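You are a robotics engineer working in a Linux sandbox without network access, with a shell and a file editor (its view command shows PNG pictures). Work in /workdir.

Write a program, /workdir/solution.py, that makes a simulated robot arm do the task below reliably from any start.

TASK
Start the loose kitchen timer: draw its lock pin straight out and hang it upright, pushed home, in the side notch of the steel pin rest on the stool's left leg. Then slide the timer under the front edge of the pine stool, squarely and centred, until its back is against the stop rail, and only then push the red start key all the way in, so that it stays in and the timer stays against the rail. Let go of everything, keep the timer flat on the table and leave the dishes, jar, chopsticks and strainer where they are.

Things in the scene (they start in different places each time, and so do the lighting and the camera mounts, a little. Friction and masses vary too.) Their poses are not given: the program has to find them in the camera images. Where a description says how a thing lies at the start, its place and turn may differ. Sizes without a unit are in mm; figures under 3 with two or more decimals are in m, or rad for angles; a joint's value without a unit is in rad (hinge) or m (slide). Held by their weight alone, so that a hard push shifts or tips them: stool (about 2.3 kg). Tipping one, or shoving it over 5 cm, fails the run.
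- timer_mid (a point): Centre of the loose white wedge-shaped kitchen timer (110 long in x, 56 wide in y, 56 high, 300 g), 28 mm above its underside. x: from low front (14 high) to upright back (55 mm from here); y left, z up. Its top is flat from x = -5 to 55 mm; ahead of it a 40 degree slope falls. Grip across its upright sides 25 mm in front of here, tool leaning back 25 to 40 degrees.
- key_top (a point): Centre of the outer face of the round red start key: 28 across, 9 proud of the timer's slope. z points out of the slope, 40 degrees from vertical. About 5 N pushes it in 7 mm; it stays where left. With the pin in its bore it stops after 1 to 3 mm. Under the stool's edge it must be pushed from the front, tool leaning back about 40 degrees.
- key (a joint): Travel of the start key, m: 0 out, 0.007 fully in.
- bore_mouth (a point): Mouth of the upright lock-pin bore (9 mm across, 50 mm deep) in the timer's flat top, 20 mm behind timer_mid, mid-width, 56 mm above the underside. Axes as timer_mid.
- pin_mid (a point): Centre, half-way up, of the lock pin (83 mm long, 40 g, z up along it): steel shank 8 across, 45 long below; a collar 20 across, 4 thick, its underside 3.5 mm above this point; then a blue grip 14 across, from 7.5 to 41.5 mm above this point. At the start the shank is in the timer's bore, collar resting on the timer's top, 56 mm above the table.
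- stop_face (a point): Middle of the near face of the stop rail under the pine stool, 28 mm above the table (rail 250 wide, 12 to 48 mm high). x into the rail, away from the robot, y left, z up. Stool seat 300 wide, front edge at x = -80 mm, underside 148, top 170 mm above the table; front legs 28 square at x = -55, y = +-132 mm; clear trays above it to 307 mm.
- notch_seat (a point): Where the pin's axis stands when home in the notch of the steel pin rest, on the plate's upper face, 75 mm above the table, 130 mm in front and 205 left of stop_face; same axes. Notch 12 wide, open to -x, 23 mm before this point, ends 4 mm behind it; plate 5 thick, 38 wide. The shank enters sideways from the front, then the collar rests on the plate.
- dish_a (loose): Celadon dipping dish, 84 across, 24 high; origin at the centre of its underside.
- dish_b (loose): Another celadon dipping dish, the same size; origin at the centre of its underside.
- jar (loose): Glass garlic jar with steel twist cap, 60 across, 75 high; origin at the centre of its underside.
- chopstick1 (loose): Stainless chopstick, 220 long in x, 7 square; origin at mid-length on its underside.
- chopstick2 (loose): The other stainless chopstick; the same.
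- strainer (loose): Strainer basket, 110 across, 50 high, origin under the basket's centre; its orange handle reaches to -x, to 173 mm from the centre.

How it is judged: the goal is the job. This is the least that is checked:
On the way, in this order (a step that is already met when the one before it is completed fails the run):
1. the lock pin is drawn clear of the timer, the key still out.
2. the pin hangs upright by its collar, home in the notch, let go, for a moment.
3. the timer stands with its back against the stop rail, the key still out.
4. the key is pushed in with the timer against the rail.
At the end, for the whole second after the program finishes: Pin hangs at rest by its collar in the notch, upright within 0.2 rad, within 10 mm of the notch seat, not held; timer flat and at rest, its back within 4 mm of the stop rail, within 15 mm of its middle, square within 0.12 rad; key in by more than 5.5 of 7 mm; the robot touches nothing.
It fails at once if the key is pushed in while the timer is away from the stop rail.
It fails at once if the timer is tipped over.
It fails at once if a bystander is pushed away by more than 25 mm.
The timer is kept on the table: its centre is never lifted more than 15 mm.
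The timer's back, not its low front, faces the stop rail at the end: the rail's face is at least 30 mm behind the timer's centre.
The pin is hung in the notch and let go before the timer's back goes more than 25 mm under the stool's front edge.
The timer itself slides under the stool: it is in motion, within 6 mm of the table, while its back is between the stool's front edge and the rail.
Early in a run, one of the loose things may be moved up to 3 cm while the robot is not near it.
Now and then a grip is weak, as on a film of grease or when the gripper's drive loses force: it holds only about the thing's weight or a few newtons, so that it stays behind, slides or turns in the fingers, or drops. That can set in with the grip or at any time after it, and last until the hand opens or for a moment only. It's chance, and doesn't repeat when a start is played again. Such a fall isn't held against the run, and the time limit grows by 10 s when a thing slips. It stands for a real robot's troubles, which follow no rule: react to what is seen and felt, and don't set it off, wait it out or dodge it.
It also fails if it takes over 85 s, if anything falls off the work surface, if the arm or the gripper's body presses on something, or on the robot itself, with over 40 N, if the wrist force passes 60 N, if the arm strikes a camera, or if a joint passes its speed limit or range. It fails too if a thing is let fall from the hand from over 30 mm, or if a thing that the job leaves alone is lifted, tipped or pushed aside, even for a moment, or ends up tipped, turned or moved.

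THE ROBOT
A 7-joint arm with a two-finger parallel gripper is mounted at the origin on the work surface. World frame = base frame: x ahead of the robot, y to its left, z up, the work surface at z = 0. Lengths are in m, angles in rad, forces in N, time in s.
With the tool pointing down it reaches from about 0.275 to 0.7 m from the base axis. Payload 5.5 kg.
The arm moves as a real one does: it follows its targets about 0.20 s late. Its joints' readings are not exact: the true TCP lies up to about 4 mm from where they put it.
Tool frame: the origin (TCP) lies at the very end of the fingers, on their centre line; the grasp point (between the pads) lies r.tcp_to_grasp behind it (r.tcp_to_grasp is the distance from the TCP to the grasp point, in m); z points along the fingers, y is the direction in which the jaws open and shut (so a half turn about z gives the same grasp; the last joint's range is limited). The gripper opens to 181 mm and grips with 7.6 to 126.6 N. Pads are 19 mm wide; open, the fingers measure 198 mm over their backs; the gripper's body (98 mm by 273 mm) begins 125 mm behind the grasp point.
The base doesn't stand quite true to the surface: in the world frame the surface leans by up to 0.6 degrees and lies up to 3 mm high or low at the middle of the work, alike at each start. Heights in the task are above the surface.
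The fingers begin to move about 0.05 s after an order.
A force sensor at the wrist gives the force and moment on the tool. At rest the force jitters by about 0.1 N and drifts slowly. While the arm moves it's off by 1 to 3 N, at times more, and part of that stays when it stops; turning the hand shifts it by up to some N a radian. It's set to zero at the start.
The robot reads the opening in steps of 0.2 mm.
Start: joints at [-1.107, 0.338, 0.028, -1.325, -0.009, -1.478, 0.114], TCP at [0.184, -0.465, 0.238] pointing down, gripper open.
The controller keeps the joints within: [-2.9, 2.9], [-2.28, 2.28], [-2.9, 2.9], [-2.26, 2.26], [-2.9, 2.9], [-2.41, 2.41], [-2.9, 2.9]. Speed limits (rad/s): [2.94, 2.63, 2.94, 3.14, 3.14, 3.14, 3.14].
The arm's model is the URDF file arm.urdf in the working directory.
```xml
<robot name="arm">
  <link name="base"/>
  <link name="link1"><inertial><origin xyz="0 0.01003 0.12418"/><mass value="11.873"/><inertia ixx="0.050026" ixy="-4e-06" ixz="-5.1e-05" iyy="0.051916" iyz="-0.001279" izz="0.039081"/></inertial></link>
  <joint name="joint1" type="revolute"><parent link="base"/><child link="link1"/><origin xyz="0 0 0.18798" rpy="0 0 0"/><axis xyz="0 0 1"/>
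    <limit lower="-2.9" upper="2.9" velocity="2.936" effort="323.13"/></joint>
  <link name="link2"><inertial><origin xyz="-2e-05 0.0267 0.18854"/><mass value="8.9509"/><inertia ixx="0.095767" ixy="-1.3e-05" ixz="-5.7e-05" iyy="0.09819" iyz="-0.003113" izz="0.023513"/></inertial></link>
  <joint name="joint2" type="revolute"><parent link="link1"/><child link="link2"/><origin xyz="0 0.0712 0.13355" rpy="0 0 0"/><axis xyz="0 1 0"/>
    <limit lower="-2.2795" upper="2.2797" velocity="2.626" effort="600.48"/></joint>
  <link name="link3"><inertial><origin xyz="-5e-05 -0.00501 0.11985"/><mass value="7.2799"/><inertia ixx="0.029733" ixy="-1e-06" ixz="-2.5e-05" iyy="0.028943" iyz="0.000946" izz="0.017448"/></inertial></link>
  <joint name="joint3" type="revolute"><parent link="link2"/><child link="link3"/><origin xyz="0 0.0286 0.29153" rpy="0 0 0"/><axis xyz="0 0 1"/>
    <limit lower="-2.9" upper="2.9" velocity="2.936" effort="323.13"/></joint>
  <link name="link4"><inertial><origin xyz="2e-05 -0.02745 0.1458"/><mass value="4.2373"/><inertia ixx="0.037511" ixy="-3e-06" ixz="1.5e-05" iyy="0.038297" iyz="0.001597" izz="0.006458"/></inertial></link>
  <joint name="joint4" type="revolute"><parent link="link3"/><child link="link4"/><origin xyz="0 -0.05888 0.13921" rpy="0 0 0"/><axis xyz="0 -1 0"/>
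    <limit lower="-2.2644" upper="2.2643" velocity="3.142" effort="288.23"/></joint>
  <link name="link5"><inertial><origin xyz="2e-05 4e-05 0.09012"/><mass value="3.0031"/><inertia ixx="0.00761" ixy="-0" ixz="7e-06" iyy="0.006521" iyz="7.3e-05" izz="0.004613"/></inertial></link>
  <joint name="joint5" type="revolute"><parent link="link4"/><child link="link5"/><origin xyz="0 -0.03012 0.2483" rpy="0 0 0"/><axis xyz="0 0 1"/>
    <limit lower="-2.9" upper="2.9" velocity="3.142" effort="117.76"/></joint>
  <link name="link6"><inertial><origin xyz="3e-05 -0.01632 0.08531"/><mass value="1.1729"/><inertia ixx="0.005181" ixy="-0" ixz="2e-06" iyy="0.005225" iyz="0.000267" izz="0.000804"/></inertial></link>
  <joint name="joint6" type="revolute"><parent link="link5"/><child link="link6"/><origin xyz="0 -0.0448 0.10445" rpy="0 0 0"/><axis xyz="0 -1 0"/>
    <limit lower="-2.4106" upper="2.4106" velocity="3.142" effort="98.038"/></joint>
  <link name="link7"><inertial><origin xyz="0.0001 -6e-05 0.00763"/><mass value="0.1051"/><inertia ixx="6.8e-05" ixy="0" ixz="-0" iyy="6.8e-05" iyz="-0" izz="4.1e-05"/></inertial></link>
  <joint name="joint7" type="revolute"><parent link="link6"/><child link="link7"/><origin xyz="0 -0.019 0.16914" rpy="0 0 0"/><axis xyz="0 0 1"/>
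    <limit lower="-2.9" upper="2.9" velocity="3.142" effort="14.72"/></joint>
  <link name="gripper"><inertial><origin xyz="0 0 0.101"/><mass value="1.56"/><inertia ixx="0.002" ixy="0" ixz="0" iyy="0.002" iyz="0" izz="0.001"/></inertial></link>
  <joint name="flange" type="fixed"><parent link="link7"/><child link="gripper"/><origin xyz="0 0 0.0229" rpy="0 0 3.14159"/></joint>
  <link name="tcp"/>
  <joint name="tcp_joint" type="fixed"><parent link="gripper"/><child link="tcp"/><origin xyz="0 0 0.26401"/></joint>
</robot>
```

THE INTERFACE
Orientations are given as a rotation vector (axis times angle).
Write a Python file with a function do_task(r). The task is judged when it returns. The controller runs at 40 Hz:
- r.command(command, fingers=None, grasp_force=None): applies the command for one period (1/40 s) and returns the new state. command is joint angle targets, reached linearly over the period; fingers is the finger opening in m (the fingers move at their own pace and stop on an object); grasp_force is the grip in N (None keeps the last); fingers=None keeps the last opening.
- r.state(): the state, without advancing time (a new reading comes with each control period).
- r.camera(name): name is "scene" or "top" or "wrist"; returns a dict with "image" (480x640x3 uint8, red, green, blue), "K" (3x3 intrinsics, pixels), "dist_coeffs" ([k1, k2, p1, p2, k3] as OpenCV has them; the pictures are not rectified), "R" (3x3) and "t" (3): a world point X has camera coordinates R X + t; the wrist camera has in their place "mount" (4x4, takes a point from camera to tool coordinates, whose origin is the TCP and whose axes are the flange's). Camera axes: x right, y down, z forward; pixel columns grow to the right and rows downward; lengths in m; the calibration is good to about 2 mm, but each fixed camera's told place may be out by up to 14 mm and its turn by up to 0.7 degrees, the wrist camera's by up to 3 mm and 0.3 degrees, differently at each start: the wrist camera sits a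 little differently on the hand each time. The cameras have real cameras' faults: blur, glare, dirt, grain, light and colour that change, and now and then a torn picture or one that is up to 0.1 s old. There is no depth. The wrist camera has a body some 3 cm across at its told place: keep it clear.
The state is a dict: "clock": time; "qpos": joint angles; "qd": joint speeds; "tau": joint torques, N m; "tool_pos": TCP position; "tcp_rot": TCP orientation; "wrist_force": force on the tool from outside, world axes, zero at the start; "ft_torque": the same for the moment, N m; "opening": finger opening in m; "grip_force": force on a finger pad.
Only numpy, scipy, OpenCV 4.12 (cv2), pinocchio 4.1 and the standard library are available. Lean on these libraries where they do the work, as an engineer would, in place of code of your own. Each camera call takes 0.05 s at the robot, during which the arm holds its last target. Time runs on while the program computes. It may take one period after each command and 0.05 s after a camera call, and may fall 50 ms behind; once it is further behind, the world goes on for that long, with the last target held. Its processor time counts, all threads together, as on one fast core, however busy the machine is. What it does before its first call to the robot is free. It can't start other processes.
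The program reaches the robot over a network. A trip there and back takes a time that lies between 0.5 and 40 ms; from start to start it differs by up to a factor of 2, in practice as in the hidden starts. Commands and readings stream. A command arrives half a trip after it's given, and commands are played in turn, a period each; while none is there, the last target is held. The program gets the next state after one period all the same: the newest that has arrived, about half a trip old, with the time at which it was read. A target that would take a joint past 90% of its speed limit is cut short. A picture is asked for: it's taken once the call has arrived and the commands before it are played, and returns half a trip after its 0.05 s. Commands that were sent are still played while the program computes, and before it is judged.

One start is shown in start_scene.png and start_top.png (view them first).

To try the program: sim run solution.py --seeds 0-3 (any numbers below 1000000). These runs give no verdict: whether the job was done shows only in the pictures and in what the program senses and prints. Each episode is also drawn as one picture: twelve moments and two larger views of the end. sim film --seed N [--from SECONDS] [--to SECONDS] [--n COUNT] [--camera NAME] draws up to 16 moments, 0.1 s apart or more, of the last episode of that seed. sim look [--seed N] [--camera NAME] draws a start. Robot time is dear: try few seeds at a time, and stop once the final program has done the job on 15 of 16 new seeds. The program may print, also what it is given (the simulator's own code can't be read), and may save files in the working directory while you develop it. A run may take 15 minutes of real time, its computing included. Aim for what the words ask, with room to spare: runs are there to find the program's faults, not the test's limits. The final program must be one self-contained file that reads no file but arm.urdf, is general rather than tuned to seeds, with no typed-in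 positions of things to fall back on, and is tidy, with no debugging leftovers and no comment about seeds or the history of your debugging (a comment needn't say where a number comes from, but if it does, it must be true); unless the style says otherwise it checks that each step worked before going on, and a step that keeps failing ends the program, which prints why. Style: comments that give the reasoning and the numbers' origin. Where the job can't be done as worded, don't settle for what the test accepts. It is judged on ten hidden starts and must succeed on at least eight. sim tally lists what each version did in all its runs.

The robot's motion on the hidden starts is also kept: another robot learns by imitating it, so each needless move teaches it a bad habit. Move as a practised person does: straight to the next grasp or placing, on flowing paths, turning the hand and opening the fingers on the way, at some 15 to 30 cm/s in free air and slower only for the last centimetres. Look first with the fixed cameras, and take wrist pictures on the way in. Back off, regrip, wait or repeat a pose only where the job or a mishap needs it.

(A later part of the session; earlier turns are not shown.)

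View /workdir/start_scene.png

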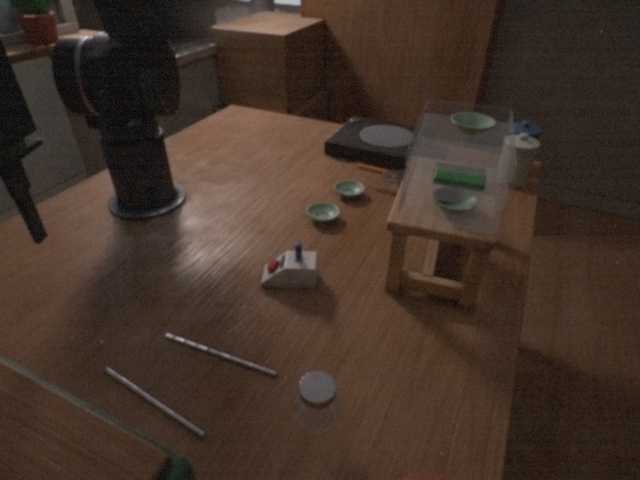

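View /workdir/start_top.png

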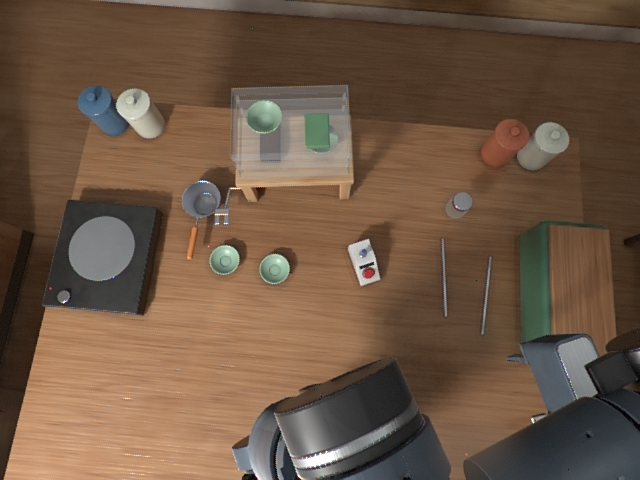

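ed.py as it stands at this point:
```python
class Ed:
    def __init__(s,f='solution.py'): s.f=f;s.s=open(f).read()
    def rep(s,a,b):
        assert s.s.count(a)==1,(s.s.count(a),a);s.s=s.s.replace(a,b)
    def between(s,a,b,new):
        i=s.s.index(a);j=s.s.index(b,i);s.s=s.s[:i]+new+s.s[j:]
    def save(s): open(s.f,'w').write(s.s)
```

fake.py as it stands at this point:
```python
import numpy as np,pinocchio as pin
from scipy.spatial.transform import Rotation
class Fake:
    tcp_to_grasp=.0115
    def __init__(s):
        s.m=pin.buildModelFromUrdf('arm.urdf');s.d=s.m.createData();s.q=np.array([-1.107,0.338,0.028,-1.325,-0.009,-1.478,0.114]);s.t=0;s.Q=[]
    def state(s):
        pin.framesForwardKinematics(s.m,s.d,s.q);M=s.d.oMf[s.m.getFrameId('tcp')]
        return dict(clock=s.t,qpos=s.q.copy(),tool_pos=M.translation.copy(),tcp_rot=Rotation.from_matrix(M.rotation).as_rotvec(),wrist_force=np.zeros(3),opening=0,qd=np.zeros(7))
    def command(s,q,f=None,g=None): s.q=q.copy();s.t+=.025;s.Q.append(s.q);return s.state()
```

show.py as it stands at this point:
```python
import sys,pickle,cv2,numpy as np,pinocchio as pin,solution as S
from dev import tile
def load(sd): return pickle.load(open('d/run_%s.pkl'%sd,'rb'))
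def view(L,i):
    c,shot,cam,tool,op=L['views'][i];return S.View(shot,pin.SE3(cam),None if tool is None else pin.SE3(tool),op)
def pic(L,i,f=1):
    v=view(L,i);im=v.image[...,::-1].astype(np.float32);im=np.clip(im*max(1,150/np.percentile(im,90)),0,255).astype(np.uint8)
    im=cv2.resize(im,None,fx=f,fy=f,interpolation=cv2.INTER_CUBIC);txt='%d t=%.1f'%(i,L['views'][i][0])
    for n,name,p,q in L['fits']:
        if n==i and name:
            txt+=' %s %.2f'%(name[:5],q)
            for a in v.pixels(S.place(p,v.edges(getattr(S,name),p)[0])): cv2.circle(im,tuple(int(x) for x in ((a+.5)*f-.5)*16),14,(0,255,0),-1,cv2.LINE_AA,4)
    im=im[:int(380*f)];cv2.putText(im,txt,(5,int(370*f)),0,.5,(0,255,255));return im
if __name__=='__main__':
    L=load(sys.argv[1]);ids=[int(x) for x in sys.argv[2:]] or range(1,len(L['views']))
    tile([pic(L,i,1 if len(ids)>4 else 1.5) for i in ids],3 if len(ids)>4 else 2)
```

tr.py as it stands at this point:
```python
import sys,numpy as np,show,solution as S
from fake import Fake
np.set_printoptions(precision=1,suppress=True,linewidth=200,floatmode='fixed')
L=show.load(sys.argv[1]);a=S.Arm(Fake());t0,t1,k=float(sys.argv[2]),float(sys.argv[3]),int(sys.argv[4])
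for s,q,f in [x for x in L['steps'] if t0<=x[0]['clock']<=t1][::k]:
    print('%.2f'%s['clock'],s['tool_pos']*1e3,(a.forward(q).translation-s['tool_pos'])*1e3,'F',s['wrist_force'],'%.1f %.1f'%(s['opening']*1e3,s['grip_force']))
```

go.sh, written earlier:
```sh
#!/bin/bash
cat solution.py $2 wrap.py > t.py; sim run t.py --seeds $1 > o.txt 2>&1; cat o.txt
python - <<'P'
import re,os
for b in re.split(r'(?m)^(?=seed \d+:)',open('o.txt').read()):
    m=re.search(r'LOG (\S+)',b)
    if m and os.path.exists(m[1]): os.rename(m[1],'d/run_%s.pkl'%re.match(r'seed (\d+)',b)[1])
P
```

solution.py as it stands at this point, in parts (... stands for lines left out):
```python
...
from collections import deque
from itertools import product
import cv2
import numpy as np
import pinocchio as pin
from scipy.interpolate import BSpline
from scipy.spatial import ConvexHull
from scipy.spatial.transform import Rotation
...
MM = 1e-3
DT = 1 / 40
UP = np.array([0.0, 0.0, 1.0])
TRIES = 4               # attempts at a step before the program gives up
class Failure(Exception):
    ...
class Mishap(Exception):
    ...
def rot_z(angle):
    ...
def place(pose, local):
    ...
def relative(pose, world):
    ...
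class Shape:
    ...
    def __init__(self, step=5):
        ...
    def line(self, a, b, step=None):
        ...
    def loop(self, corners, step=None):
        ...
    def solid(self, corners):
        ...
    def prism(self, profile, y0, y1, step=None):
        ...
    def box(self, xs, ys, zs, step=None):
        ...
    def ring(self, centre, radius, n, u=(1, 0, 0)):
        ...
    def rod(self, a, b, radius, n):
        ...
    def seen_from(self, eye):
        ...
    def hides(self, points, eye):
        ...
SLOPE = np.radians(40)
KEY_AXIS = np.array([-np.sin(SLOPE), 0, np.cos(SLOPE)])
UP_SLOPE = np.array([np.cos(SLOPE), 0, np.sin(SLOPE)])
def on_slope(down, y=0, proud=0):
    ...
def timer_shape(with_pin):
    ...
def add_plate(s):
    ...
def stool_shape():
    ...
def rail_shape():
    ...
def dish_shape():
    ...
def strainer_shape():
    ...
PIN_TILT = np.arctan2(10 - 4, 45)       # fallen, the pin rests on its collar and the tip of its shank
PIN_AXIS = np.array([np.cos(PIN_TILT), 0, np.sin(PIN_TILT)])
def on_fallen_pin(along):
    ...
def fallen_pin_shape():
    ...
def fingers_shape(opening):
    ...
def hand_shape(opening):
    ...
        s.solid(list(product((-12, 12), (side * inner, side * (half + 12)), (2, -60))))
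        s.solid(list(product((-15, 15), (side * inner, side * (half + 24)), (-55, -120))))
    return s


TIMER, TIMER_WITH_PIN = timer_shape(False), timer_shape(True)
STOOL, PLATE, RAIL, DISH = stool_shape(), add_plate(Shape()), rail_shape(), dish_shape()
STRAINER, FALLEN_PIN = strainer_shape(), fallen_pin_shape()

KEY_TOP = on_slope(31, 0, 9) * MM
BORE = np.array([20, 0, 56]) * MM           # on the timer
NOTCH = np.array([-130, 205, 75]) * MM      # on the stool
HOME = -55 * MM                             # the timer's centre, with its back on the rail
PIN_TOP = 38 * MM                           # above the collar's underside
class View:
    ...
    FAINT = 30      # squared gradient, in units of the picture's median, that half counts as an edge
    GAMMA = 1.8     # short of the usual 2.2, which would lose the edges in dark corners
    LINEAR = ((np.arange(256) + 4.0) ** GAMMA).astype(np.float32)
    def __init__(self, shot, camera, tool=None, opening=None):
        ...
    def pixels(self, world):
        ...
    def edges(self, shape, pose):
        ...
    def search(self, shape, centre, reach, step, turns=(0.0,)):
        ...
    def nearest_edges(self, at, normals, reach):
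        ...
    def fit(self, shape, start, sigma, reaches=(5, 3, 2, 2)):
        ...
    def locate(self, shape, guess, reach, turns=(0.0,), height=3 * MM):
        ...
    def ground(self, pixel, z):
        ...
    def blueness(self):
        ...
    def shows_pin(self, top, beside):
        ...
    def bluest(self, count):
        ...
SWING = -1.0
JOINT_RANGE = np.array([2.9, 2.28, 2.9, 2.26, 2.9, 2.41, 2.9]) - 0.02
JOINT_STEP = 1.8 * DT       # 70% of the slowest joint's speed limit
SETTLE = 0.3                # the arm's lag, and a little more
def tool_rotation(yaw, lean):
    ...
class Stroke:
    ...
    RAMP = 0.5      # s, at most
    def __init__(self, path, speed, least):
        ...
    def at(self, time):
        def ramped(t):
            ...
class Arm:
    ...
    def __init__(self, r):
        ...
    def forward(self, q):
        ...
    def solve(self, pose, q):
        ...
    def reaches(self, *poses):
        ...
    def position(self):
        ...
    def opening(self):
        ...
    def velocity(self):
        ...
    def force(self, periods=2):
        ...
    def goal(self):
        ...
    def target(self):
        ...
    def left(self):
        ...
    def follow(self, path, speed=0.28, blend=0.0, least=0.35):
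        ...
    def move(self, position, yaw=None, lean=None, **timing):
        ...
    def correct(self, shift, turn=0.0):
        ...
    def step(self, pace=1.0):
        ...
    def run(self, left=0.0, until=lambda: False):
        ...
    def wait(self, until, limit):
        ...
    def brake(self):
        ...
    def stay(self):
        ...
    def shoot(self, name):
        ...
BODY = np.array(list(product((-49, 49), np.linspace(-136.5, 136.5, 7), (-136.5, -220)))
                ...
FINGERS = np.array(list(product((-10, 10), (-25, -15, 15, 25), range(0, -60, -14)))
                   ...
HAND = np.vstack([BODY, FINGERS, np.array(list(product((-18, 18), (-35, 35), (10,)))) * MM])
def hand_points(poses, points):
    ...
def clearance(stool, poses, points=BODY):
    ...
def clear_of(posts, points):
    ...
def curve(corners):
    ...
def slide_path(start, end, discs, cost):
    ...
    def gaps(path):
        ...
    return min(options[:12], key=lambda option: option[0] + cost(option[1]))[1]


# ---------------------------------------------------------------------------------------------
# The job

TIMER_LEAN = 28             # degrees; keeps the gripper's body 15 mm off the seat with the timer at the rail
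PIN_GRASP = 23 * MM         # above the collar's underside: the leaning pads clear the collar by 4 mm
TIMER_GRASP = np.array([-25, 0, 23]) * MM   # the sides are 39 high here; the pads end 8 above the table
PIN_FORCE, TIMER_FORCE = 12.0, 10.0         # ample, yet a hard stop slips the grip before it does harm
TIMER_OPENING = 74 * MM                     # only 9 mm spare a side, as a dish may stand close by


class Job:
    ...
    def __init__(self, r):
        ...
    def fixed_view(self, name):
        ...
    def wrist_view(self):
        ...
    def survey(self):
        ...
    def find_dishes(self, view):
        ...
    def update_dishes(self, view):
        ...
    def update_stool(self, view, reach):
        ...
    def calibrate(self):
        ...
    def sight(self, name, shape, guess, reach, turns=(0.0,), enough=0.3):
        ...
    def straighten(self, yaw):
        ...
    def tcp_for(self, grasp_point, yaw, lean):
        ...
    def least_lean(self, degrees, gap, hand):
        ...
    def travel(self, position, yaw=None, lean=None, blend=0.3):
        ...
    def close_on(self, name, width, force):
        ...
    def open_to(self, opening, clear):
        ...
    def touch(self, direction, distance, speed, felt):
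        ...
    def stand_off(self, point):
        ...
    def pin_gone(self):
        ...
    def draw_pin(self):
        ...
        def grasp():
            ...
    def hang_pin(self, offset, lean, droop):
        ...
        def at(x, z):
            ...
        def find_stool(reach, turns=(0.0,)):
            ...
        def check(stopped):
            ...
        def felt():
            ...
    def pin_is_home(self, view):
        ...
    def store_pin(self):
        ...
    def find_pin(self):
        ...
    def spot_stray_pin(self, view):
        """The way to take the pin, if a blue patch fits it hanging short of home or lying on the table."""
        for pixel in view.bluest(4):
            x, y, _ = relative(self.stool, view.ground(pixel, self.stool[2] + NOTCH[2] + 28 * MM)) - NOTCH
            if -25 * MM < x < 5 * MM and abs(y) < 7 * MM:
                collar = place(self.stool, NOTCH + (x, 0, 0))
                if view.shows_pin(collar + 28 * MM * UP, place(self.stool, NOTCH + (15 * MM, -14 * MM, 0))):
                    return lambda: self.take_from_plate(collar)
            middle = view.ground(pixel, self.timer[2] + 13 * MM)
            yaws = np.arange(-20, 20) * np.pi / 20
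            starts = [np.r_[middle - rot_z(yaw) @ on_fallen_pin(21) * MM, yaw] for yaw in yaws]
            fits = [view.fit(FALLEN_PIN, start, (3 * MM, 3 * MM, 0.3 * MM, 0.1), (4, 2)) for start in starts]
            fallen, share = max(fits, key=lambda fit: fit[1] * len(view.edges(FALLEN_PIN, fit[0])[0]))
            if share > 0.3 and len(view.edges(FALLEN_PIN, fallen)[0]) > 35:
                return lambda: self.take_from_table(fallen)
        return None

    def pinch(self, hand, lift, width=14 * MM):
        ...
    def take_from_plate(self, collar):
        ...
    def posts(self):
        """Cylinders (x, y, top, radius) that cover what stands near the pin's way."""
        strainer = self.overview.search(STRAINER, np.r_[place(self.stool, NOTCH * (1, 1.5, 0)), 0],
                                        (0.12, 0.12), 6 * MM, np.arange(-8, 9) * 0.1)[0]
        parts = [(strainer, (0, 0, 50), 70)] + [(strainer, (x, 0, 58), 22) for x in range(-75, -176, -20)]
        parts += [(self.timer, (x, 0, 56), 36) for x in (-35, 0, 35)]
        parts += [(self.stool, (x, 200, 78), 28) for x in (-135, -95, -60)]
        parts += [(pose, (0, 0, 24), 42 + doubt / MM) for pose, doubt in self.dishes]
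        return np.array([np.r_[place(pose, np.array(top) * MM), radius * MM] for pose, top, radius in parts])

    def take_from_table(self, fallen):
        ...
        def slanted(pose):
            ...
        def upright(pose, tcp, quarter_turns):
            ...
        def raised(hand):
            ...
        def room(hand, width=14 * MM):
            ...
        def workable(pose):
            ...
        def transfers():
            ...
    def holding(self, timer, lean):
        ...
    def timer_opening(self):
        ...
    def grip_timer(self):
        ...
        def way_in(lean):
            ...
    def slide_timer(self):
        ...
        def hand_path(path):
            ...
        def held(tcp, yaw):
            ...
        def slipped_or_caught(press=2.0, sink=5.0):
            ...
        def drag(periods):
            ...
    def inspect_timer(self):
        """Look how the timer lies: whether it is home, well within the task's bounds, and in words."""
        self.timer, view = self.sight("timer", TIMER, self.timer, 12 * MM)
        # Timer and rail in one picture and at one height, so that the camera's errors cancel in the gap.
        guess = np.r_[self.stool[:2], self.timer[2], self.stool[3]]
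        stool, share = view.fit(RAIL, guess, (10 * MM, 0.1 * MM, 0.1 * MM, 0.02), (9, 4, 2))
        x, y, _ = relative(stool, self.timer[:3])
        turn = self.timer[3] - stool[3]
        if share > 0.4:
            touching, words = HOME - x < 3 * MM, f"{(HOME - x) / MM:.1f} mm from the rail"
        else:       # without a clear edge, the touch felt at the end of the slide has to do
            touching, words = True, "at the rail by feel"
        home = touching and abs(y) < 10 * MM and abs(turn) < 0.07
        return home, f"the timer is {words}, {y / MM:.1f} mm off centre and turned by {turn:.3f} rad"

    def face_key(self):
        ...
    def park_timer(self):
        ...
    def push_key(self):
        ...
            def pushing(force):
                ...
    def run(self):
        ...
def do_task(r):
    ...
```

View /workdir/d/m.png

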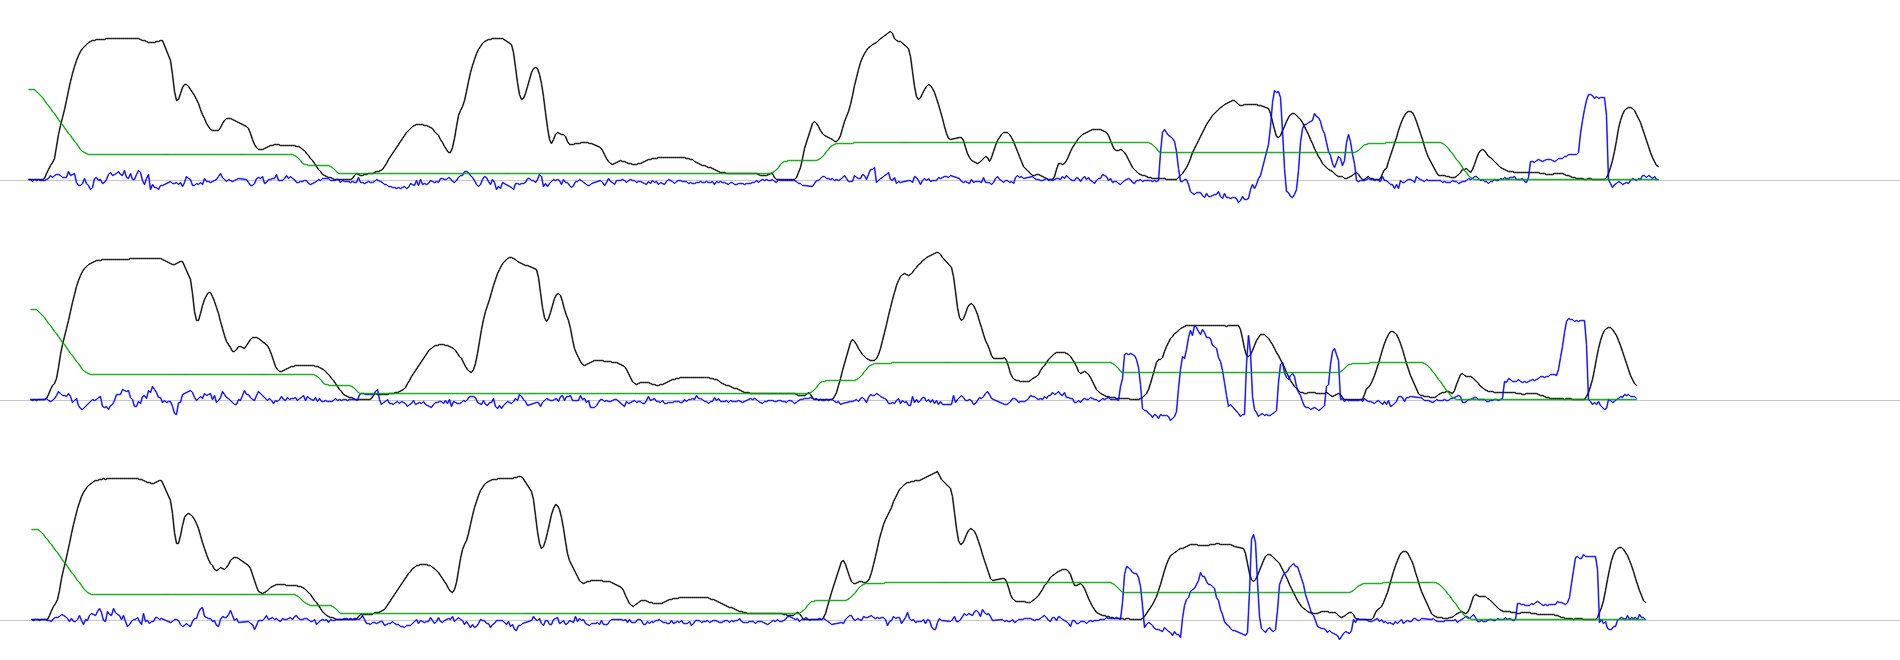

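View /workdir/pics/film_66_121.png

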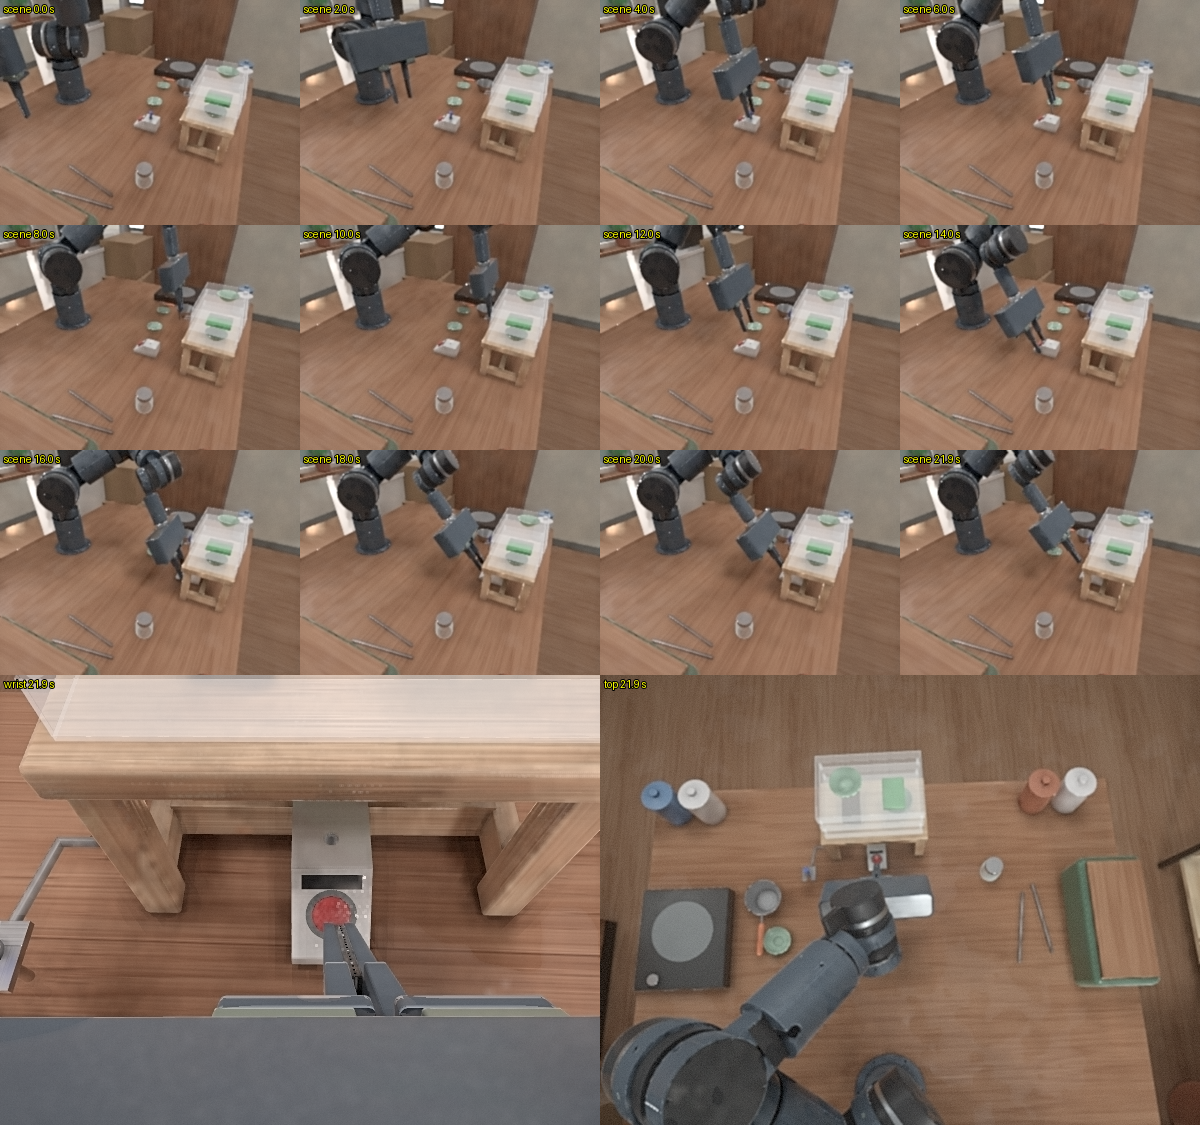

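```bash
cd /workdir && cat > e3.py <<'E'
from ed import Ed
e=Ed()
e.rep('f"{(HOME - x) / MM:.1f} mm from the rail"','f"{max(HOME - x, 0) / MM:.1f} mm from the rail"')
e.rep("the leaning pads clear the collar by 4 mm","the leaning pads clear the collar by about 4 mm")
e.save()
E
python e3.py; python - <<'E'
from solution import *
import numpy as np
st=np.zeros(4);a=np.radians(28);tcp=np.array([HOME,0,0])+TIMER_GRASP+0.0115*tool_rotation(0,a)[:,2]
print(clearance(st,np.r_[tcp,0,a]))
E
./go.sh 123 f_bore.py; ./go.sh 124 f_drop.py;  ./go.sh 125 f_notch.py
```

```text
0.014586262147471774
seed 123: ran (36.28 s, 0.33 s of it while the program computed)
  peaks (forces smoothed over 0.04 s; joint_speed as a share of its limit): {'wrist_N': 19.78, 'joint_speed': 0.4}
  printed:
    Looking for the pin: the pin slipped out of the fingers.
    The pin touched the rest before it was home; going in again, higher.
    Gripping the timer again: the timer slid in the fingers.
    Done: the pin hangs in its notch; the key was felt to go in by 6.8 mm to its stop; the timer is 0.0 mm from the rail, 1.1 mm off centre and turned by -0.003 rad.
    LOG d/run_0.53034.pkl
seed 123 drawn, picture: /workdir/pics/film_67_123.png
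1 run
seed 124: ran (9.82 s, 0.32 s of it while the program computed)
  peaks (forces smoothed over 0.04 s; joint_speed as a share of its limit): {'wrist_N': 3.41, 'joint_speed': 0.37}
  printed:
    Looking for the pin: the pin slipped out of the fingers.
    Stopped: the pin has fallen where the hand cannot get at it
    LOG d/run_0.54959.pkl
seed 124 drawn, picture: /workdir/pics/film_68_124.png
1 run
seed 125: ran (28.62 s, 0.24 s of it while the program computed)
  peaks (forces smoothed over 0.04 s; joint_speed as a share of its limit): {'wrist_N': 24.68, 'joint_speed': 0.52}
  printed:
    Looking for the pin: the pin slipped out of the fingers.
    Done: the pin hangs in its notch; the key was felt to go in by 6.8 mm to its stop; the timer is 0.0 mm from the rail, 1.4 mm off centre and turned by 0.004 rad.
    LOG d/run_0.50181.pkl
seed 125 drawn, picture: /workdir/pics/film_69_125.png
1 run
```

View /workdir/pics/film_68_124.png

```bash
cd /workdir && cat f_drop.py; cat b4.py
```

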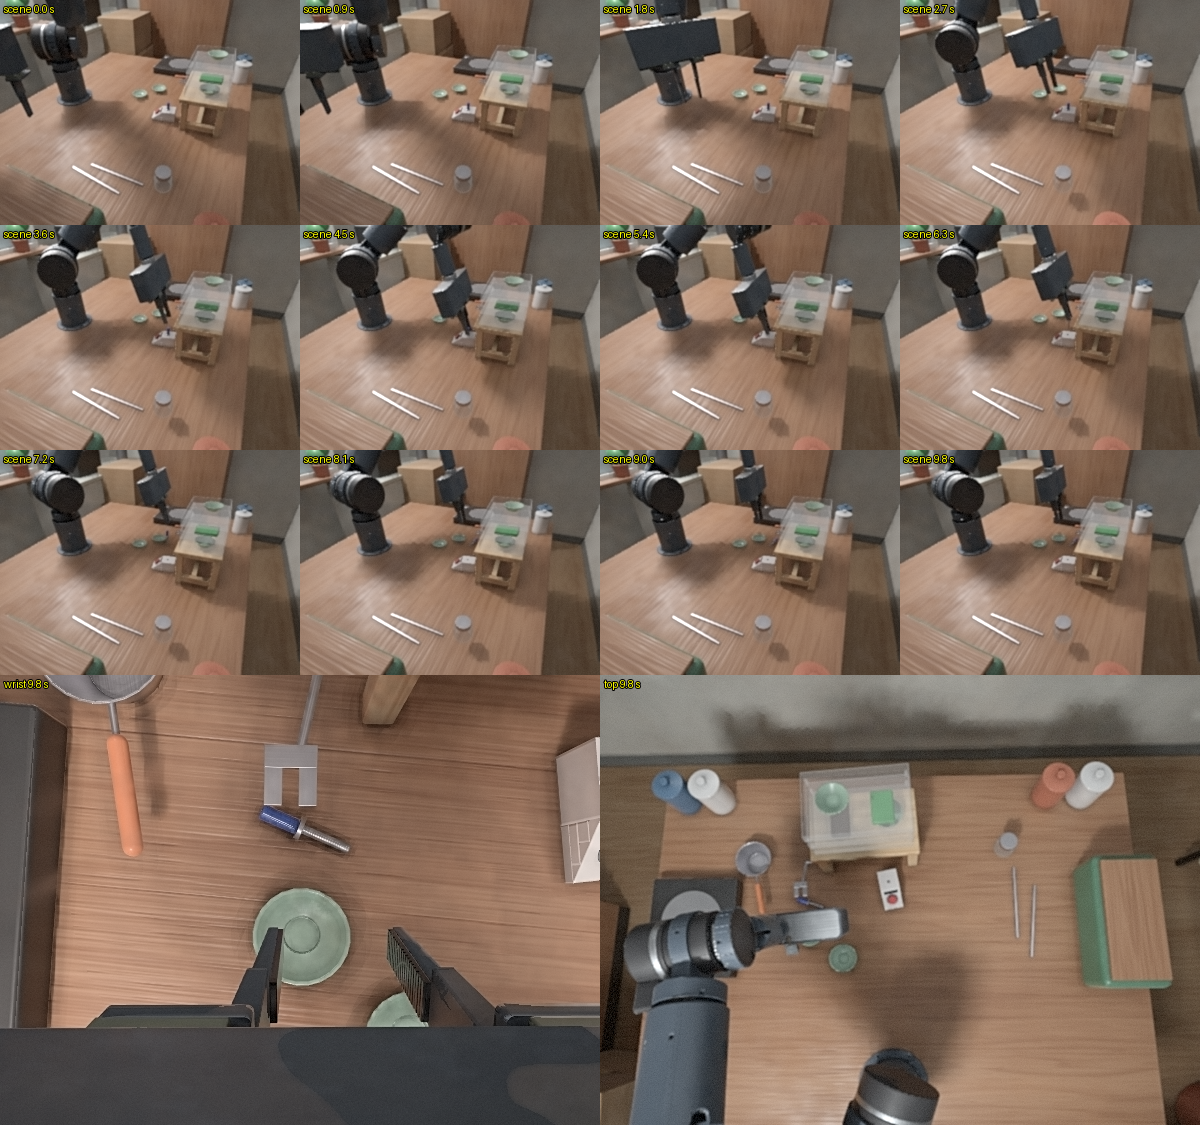

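```text

_F={}
def FAULT(s,f,g):
    if 'done' not in _F and .012<s['opening']<.016 and s['tool_pos'][2]>.135:
        _F.setdefault('t',s['clock'])
        if s['clock']>_F['t']+DROP_AFTER: _F['done']=s['clock']
    if 'done' in _F and s['clock']<_F['done']+.1: return .02,g
    return f,g
DROP_AFTER=0.8
# offline: recovery kinematics and strainer finding
from solution import *;import solution as S,show;from fake import Fake
from dev import tile
import io,contextlib,collections
np.set_printoptions(precision=2,suppress=True,linewidth=200)
rng=np.random.default_rng(0);res=collections.Counter();I=[]
for sd in (100,101,102,104,105,106,107,109,110,111,1,2,16,13,11):
    L=show.load(sd);top=show.view(L,1);fit=lambda n:[f[2] for f in L['fits'] if f[1]==n]
    St=fit('STOOL')[0];T=fit('TIMER_WITH_PIN')[0]
    st=top.search(STRAINER,np.r_[place(St,NOTCH*(1,1.5,0)),0],(.12,.12),.006,np.arange(-8,9)*.1)[0];L['fits'].append((1,'STRAINER',st,0));I.append(show.pic(L,1)[120:330,100:420])
    for k in range(10):
        r=Fake();j=Job(r);a=j.arm;j.stool=St.copy();j.timer=T.copy();j.overview=top;j.pin_yaw=St[3];j.dishes=[[p,0] for p in fit('DISH')[:2]]
        u=rng.uniform(.25,1);p=T[:3]*(1-u)+u*place(St,NOTCH*(1,1,0)+(-.09,0,0))+np.r_[rng.normal(0,.02,2),0];h=rng.normal(1.6,.4) if k<6 else rng.uniform(-3.14,3.14);F=np.r_[p,h]
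        if not clear_of(j.posts(),place(F,np.linspace((-.045,0,0),(.04,0,0),6))): continue
        j.close_on=lambda *a:None;j.pin_gone=lambda:False;j.open_to=lambda *a:None;moved=[]
        j.sight=lambda n,s,g,*a:(moved.append(1) or g,None)
        try:
          with contextlib.redirect_stdout(io.StringIO()):
            j.stand_off(p);t0=a.time;off,lean,dr=j.take_from_table(F)
            at=lambda x,z:place(St,NOTCH+(x,0,z))+off
            out = next((x for x in (-105 * MM, -85 * MM) if a.reaches(np.r_[at(x, 45 * MM), St[3], lean, SWING])), -65 * MM)
            j.travel(at(out,-.37*out),St[3],lean);a.move(at(0,0),speed=.07);a.move(at(-.032,.028),speed=.15);a.run()
          res[k<6,'moved' if moved else 'direct']+=1
        except Failure as e: res[k<6,str(e)[:20]]+=1;print(sd,relative(St,p),round(h,2),str(e)[:90])
print(res,off,lean);tile(I,5)
```

```bash
cd /workdir && cat > b8.py <<'E'
from solution import *;import solution as S,show;from fake import Fake
np.set_printoptions(precision=3,suppress=True,linewidth=200)
L=show.load(124);top=show.view(L,1);fit=lambda n:[f for f in L['fits'] if f[1]==n]
St=fit('STOOL')[-1][2];T=fit('TIMER_WITH_PIN')[-1][2];F=max(fit('FALLEN_PIN'),key=lambda f:f[3])[2]
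print(St,T,F,relative(St,F[:3]),F[3]-St[3]);print([(f[2],f[3]) for f in fit('DISH')])
r=Fake();j=Job(r);j.stool=St;j.timer=T;j.overview=top;j.pin_yaw=St[3];j.dishes=[[f[2],0] for f in fit('DISH')[-2:]]
P=j.posts();print(np.c_[relative(St,P[:,:3]),P[:,3]])
def rep(name,hand,width=.014):
    poses=np.linspace(hand,hand+(0,0,.09,0,0,0),4);pts=np.vstack([BODY,FINGERS+np.sign(FINGERS)*(0,width/2-.007,0)]);W=hand_points(poses,pts)
    ap=np.linalg.norm(W[:,None,:2]-P[:,:2],axis=2)-P[:,3];m=np.maximum(ap,W[:,2:]-P[:,2]).min(0)
    print(name,'stool %.3f'%clearance(St,poses,pts),'post',m.argmin(),m.min().round(3))
rep('slant',np.r_[place(F,on_fallen_pin(20)*MM-MM*UP),F[3],-np.pi/4,SWING])
for tcp,n,w in [((20,0,5.5),n,.014) for n in(0,-2)]+[((-4,0,3.5),n,.083) for n in(-1,1)]+[((-17,0,3.5),n,.008) for n in (0,-2)]:
  for lean in (0,.2,.5): rep((tcp,n,lean),np.r_[place(F,np.array(tcp)*MM),F[3]+n*np.pi/2,lean,SWING],w)
E
python b8.py
```

```text
[0.706 0.072 0.001 0.076] [0.561 0.003 0.001 0.206] [0.529 0.254 0.002 1.283] [-0.162  0.195  0.   ] 1.2070326427578473
[(array([ 0.461,  0.249, -0.   ,  0.   ]), 0.974207329254558), (array([0.382, 0.146, 0.   , 0.   ]), 0.9748619789445329), (array([ 0.436,  0.247,  0.001, -0.   ]), 0.6025363758803395), (array([0.334, 0.098, 0.001, 0.   ]), 0.0)]
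[[-0.006  0.352  0.05   0.07 ]
 [-0.078  0.373  0.058  0.022]
 [-0.098  0.378  0.058  0.022]
 [-0.117  0.384  0.058  0.022]
 [-0.136  0.389  0.058  0.022]
 [-0.155  0.394  0.058  0.022]
 [-0.175  0.4    0.058  0.022]
 [-0.184 -0.061  0.056  0.036]
 [-0.15  -0.057  0.056  0.036]
 [-0.115 -0.052  0.056  0.036]
 [-0.135  0.2    0.078  0.028]
 [-0.095  0.2    0.078  0.028]
 [-0.06   0.2    0.078  0.028]
 [-0.256  0.196  0.024  0.042]
 [-0.368  0.055  0.024  0.042]]
slant stool 0.054 post 10 -0.026
((20, 0, 5.5), 0, 0) stool -0.030 post 10 -0.024
((20, 0, 5.5), 0, 0.2) stool -0.026 post 10 -0.024
((20, 0, 5.5), 0, 0.5) stool -0.030 post 10 -0.026
((20, 0, 5.5), -2, 0) stool -0.030 post 10 -0.024
((20, 0, 5.5), -2, 0.2) stool -0.004 post 10 -0.026
((20, 0, 5.5), -2, 0.5) stool 0.036 post 10 -0.025
((-4, 0, 3.5), -1, 0) stool 0.010 post 10 -0.008
((-4, 0, 3.5), -1, 0.2) stool 0.035 post 10 -0.0
((-4, 0, 3.5), -1, 0.5) stool 0.085 post 10 0.007
((-4, 0, 3.5), 1, 0) stool 0.038 post 10 -0.008
((-4, 0, 3.5), 1, 0.2) stool 0.009 post 10 -0.01
((-4, 0, 3.5), 1, 0.5) stool -0.039 post 10 -0.008
((-17, 0, 3.5), 0, 0) stool -0.022 post 10 -0.008
((-17, 0, 3.5), 0, 0.2) stool -0.015 post 10 -0.007
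((-17, 0, 3.5), 0, 0.5) stool -0.031 post 10 -0.006
((-17, 0, 3.5), -2, 0) stool -0.022 post 10 -0.008
((-17, 0, 3.5), -2, 0.2) stool -0.032 post 10 -0.018
((-17, 0, 3.5), -2, 0.5) stool 0.002 post 10 -0.025
```

```bash
cd /workdir && cat > e4.py <<'E'
from ed import Ed
e=Ed()
e.rep('''        parts += [(self.stool, (x, 200, 78), 28) for x in (-135, -95, -60)]
''','''        parts += [(self.stool, (x, y, 75), 10) for x in (-146, -132, -118) for y in (193, 205, 217)]    # the plate
        parts += [(self.stool, (x, 195, 78), 25) for x in (-95, -60)]                                   # its arm
''')
e.save()
E
python e4.py; python b8.py | tail -19 | grep -- "-4, 0"; ./go.sh 124 f_drop.py
```

```text
((-4, 0, 3.5), -1, 0) stool 0.010 post 10 -0.002
((-4, 0, 3.5), -1, 0.2) stool 0.035 post 10 0.005
((-4, 0, 3.5), -1, 0.5) stool 0.085 post 15 0.009
((-4, 0, 3.5), 1, 0) stool 0.038 post 10 -0.002
((-4, 0, 3.5), 1, 0.2) stool 0.009 post 13 0.003
((-4, 0, 3.5), 1, 0.5) stool -0.039 post 10 -0.002
seed 124: ran (38.86 s, 0.34 s of it while the program computed)
  peaks (forces smoothed over 0.04 s; joint_speed as a share of its limit): {'wrist_N': 20.13, 'joint_speed': 0.53}
  printed:
    Looking for the pin: the pin slipped out of the fingers.
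    Done: the pin hangs in its notch; the key was felt to go in by 7.0 mm to its stop; the timer is 2.4 mm from the rail, 0.9 mm off centre and turned by 0.009 rad.
    LOG d/run_0.54959.pkl
seed 124 drawn, picture: /workdir/pics/film_70_124.png
1 run
```

View /workdir/pics/film_70_124.png

```bash
cd /workdir && python - <<'E'
import show,numpy as np
from solution import *
np.set_printoptions(precision=4,suppress=True,linewidth=200)
L=show.load(124)
for f in L['fits'][-8:]: print(round(L['views'][f[0]][0],2),f)
E
python tr.py 124 32.5 38.9 4
```

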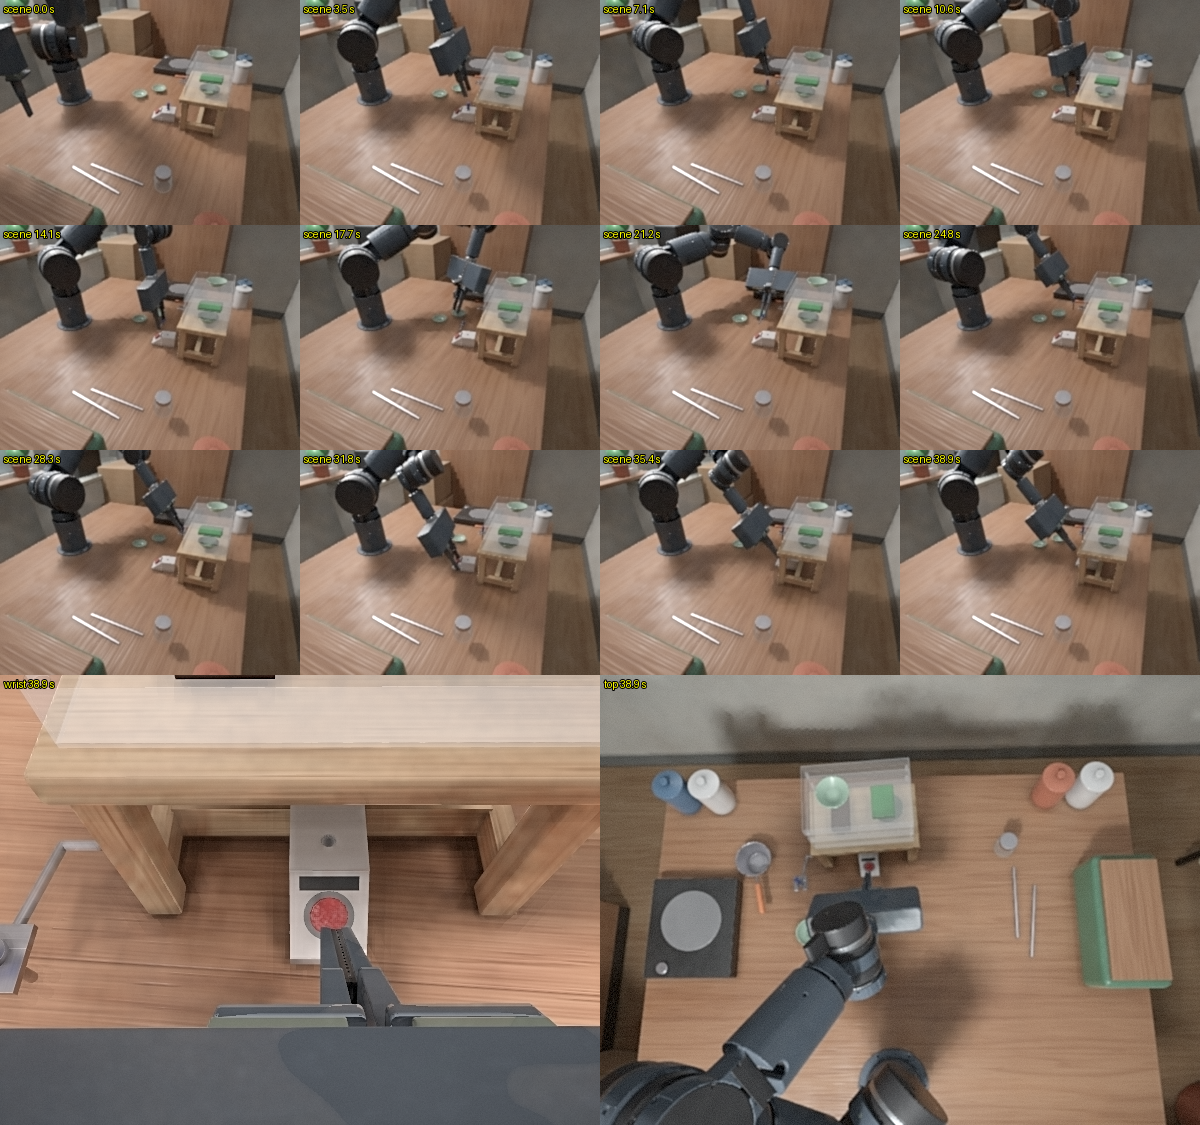

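```text
29.31 (10, 'DISH', array([0.3878, 0.1995, 0.0015, 0.    ]), 0.0)
29.31 (10, 'DISH', array([0.3342, 0.0985, 0.0015, 0.    ]), 0.0)
29.93 (11, 'TIMER', array([0.5591, 0.0035, 0.0024, 0.1998]), 0.778221988343289)
32.33 (12, 'TIMER', array([0.5802, 0.0584, 0.003 , 0.0849]), 0.4978010675533685)
34.51 (13, 'TIMER', array([0.6594, 0.0698, 0.0025, 0.0718]), 0.3982227629151287)
34.51 (13, 'RAIL', array([0.7168, 0.0729, 0.0025, 0.0716]), 0.6434833932432138)
37.42 (14, 'TIMER', array([0.6601, 0.0698, 0.0025, 0.0789]), 0.505474783139528)
37.42 (14, 'RAIL', array([0.7174, 0.0729, 0.0025, 0.0699]), 0.5803998187108889)
32.51 [578.5  63.9  15.7] [22.4  0.4 -0.3] F [-1.5  1.3  1.5] 55.9 10.0
32.61 [587.7  64.5  15.6] [27.9  0.8 -0.2] F [-2.1 -0.3  0.0] 55.9 10.0
32.71 [600.1  66.1  16.1] [27.0  0.0 -0.7] F [-1.8  1.2 -1.0] 55.9 10.0
32.81 [613.7  67.0  16.3] [21.1 -0.3 -0.9] F [-1.0  1.0  0.5] 55.9 10.0
32.91 [624.8  67.4  15.9] [13.9 -0.4 -0.4] F [-1.1  0.7  1.9] 55.9 10.0
33.01 [633.0  67.4  15.8] [ 7.4 -0.3 -0.2] F [-2.4  0.1 10.2] 55.9 10.0
33.11 [637.8  67.7  15.8] [ 3.7 -0.5 -0.1] F [-2.9  0.2  8.3] 55.9 10.0
33.21 [640.3  68.0  15.9] [ 2.4 -0.7  0.0] F [-2.4 -0.0  3.0] 55.9 10.0
33.31 [641.5  68.2  15.9] [ 2.4 -0.8  0.1] F [-1.7  0.3  1.5] 55.9 10.0
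33.41 [642.6  68.2  16.0] [ 2.5 -0.7  0.1] F [-0.9  1.0 -1.2] 55.9 10.0
33.51 [643.6  68.1  15.9] [ 2.7 -0.5  0.2] F [-8.8  1.5  3.9] 55.9 10.0
33.61 [644.4  68.1  15.8] [-0.8  0.0  0.0] F [-8.9  0.8  6.1] 55.9 10.0
33.71 [645.1  68.1  15.9] [-1.4 -0.1 -0.0] F [-0.4  0.3  0.3] 68.7 0.0
33.81 [645.1  68.1  15.9] [-2.4 -0.1  1.5] F [-0.5  0.5  0.4] 73.4 0.0
33.91 [645.0  68.1  15.9] [-6.2 -0.4  7.8] F [0.3 1.5 0.5] 73.9 0.0
34.01 [643.9  66.6  16.2] [-12.0   0.7  18.5] F [ 1.4  0.6 -0.6] 74.1 0.0
34.11 [639.7  66.0  20.7] [-15.6   0.7  26.3] F [ 1.0  0.9 -1.1] 74.1 0.0
34.21 [634.2  67.1  30.6] [-15.9  -0.8  25.6] F [0.2 0.6 0.3] 74.1 0.0
34.31 [627.3  68.3  42.4] [-11.6  -2.2  17.8] F [-0.6  0.7  0.3] 74.1 0.0
34.41 [621.4  68.3  52.1] [-5.9 -2.2  8.6] F [-1.5  1.1  0.7] 74.1 0.0
34.51 [618.1  67.4  57.5] [-2.7 -1.4  3.2] F [-1.0  0.5 -0.2] 74.1 0.0
34.69 [616.6  65.9  59.5] [-1.1  0.2  1.0] F [-0.0  0.0  0.2] 72.5 0.0
34.79 [616.0  65.7  59.3] [ 0.5  0.6 -0.7] F [-0.5  0.2  0.0] 55.5 0.0
34.89 [616.2  65.9  59.6] [ 2.0  0.6 -4.1] F [-0.4  0.3 -0.1] 34.5 0.0
34.99 [617.9  66.6  60.5] [ 2.2  0.2 -8.5] F [-0.0  0.4  0.3] 12.5 0.0
35.09 [618.8  68.7  58.5] [ 3.2 -1.6 -9.4] F [-0.9  0.6  0.6] 1.7 0.0
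35.19 [618.6  68.2  53.2] [ 4.5 -1.0 -5.5] F [-0.5  0.7 -0.6] 0.5 0.0
35.29 [618.2  66.3  48.0] [ 5.8  1.0 -1.4] F [-0.1  0.5 -0.2] 0.5 0.0
35.39 [619.0  65.4  45.5] [5.8 1.9 0.0] F [-0.8 -0.1  0.2] 0.5 0.0
35.49 [621.9  66.4  45.6] [ 3.9  1.1 -1.2] F [-0.3  0.5  0.6] 0.5 0.0
35.59 [623.9  67.1  45.4] [ 2.8  0.4 -2.0] F [-0.5  0.7  0.6] 0.5 0.0
35.69 [625.1  67.3  44.5] [ 2.5  0.2 -2.2] F [-0.4  0.6 -0.0] 0.5 0.0
35.79 [626.1  67.4  43.4] [ 2.0  0.2 -1.8] F [-3.1  0.2  3.9] 0.5 2.2
35.89 [627.0  67.5  42.3] [ 1.9  0.2 -1.9] F [-3.0  0.4  3.6] 0.5 2.2
35.99 [627.8  67.5  41.5] [ 1.8  0.1 -2.2] F [-3.7 -0.2  3.5] 0.5 2.2
36.09 [628.6  67.6  40.5] [ 1.2  0.1 -1.5] F [-3.4 -0.3  3.3] 0.5 2.2
36.19 [629.4  67.6  39.6] [ 0.7  0.1 -0.8] F [-2.0 -0.3  4.0] 0.5 2.2
36.29 [629.8  67.7  39.0] [ 0.5  0.0 -0.5] F [-2.2 -0.3  4.4] 0.5 2.2
36.39 [630.0  67.7  38.8] [ 0.4  0.0 -0.5] F [-2.3 -0.6  4.4] 0.5 2.2
36.49 [630.1  67.7  38.6] [-0.0 -0.0  0.0] F [-10.1  -1.0  14.8] 0.5 8.7
36.59 [630.3  67.9  38.6] [-1.2 -0.2  1.2] F [-11.3  -0.7  17.5] 0.5 10.1
36.69 [630.3  67.9  38.6] [-5.2 -0.5  6.1] F [-11.1  -1.0  17.2] 0.5 9.9
36.79 [630.3  68.2  39.0] [-12.7  -1.4  14.8] F [ 0.4  1.2 -1.2] 0.5 0.0
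36.89 [628.4  66.9  43.4] [-20.2  -0.7  21.8] F [ 0.8  0.9 -0.8] 0.5 0.0
36.99 [620.9  65.9  52.1] [-21.1  -0.3  23.3] F [-0.3 -0.3  0.6] 0.5 0.0
37.09 [613.0  66.5  63.7] [-18.4  -1.4  18.0] F [-0.1  0.2 -0.3] 0.5 0.0
37.19 [606.2  67.4  74.5] [-13.2  -2.4   9.2] F [-1.1 -0.6  0.4] 0.5 0.0
37.29 [601.3  68.0  81.9] [-8.4 -3.0  1.9] F [-1.0  0.2  0.4] 0.5 0.0
37.39 [597.5  67.2  84.2] [-4.7 -2.1 -0.4] F [-0.9  0.5  0.1] 0.5 0.0
```

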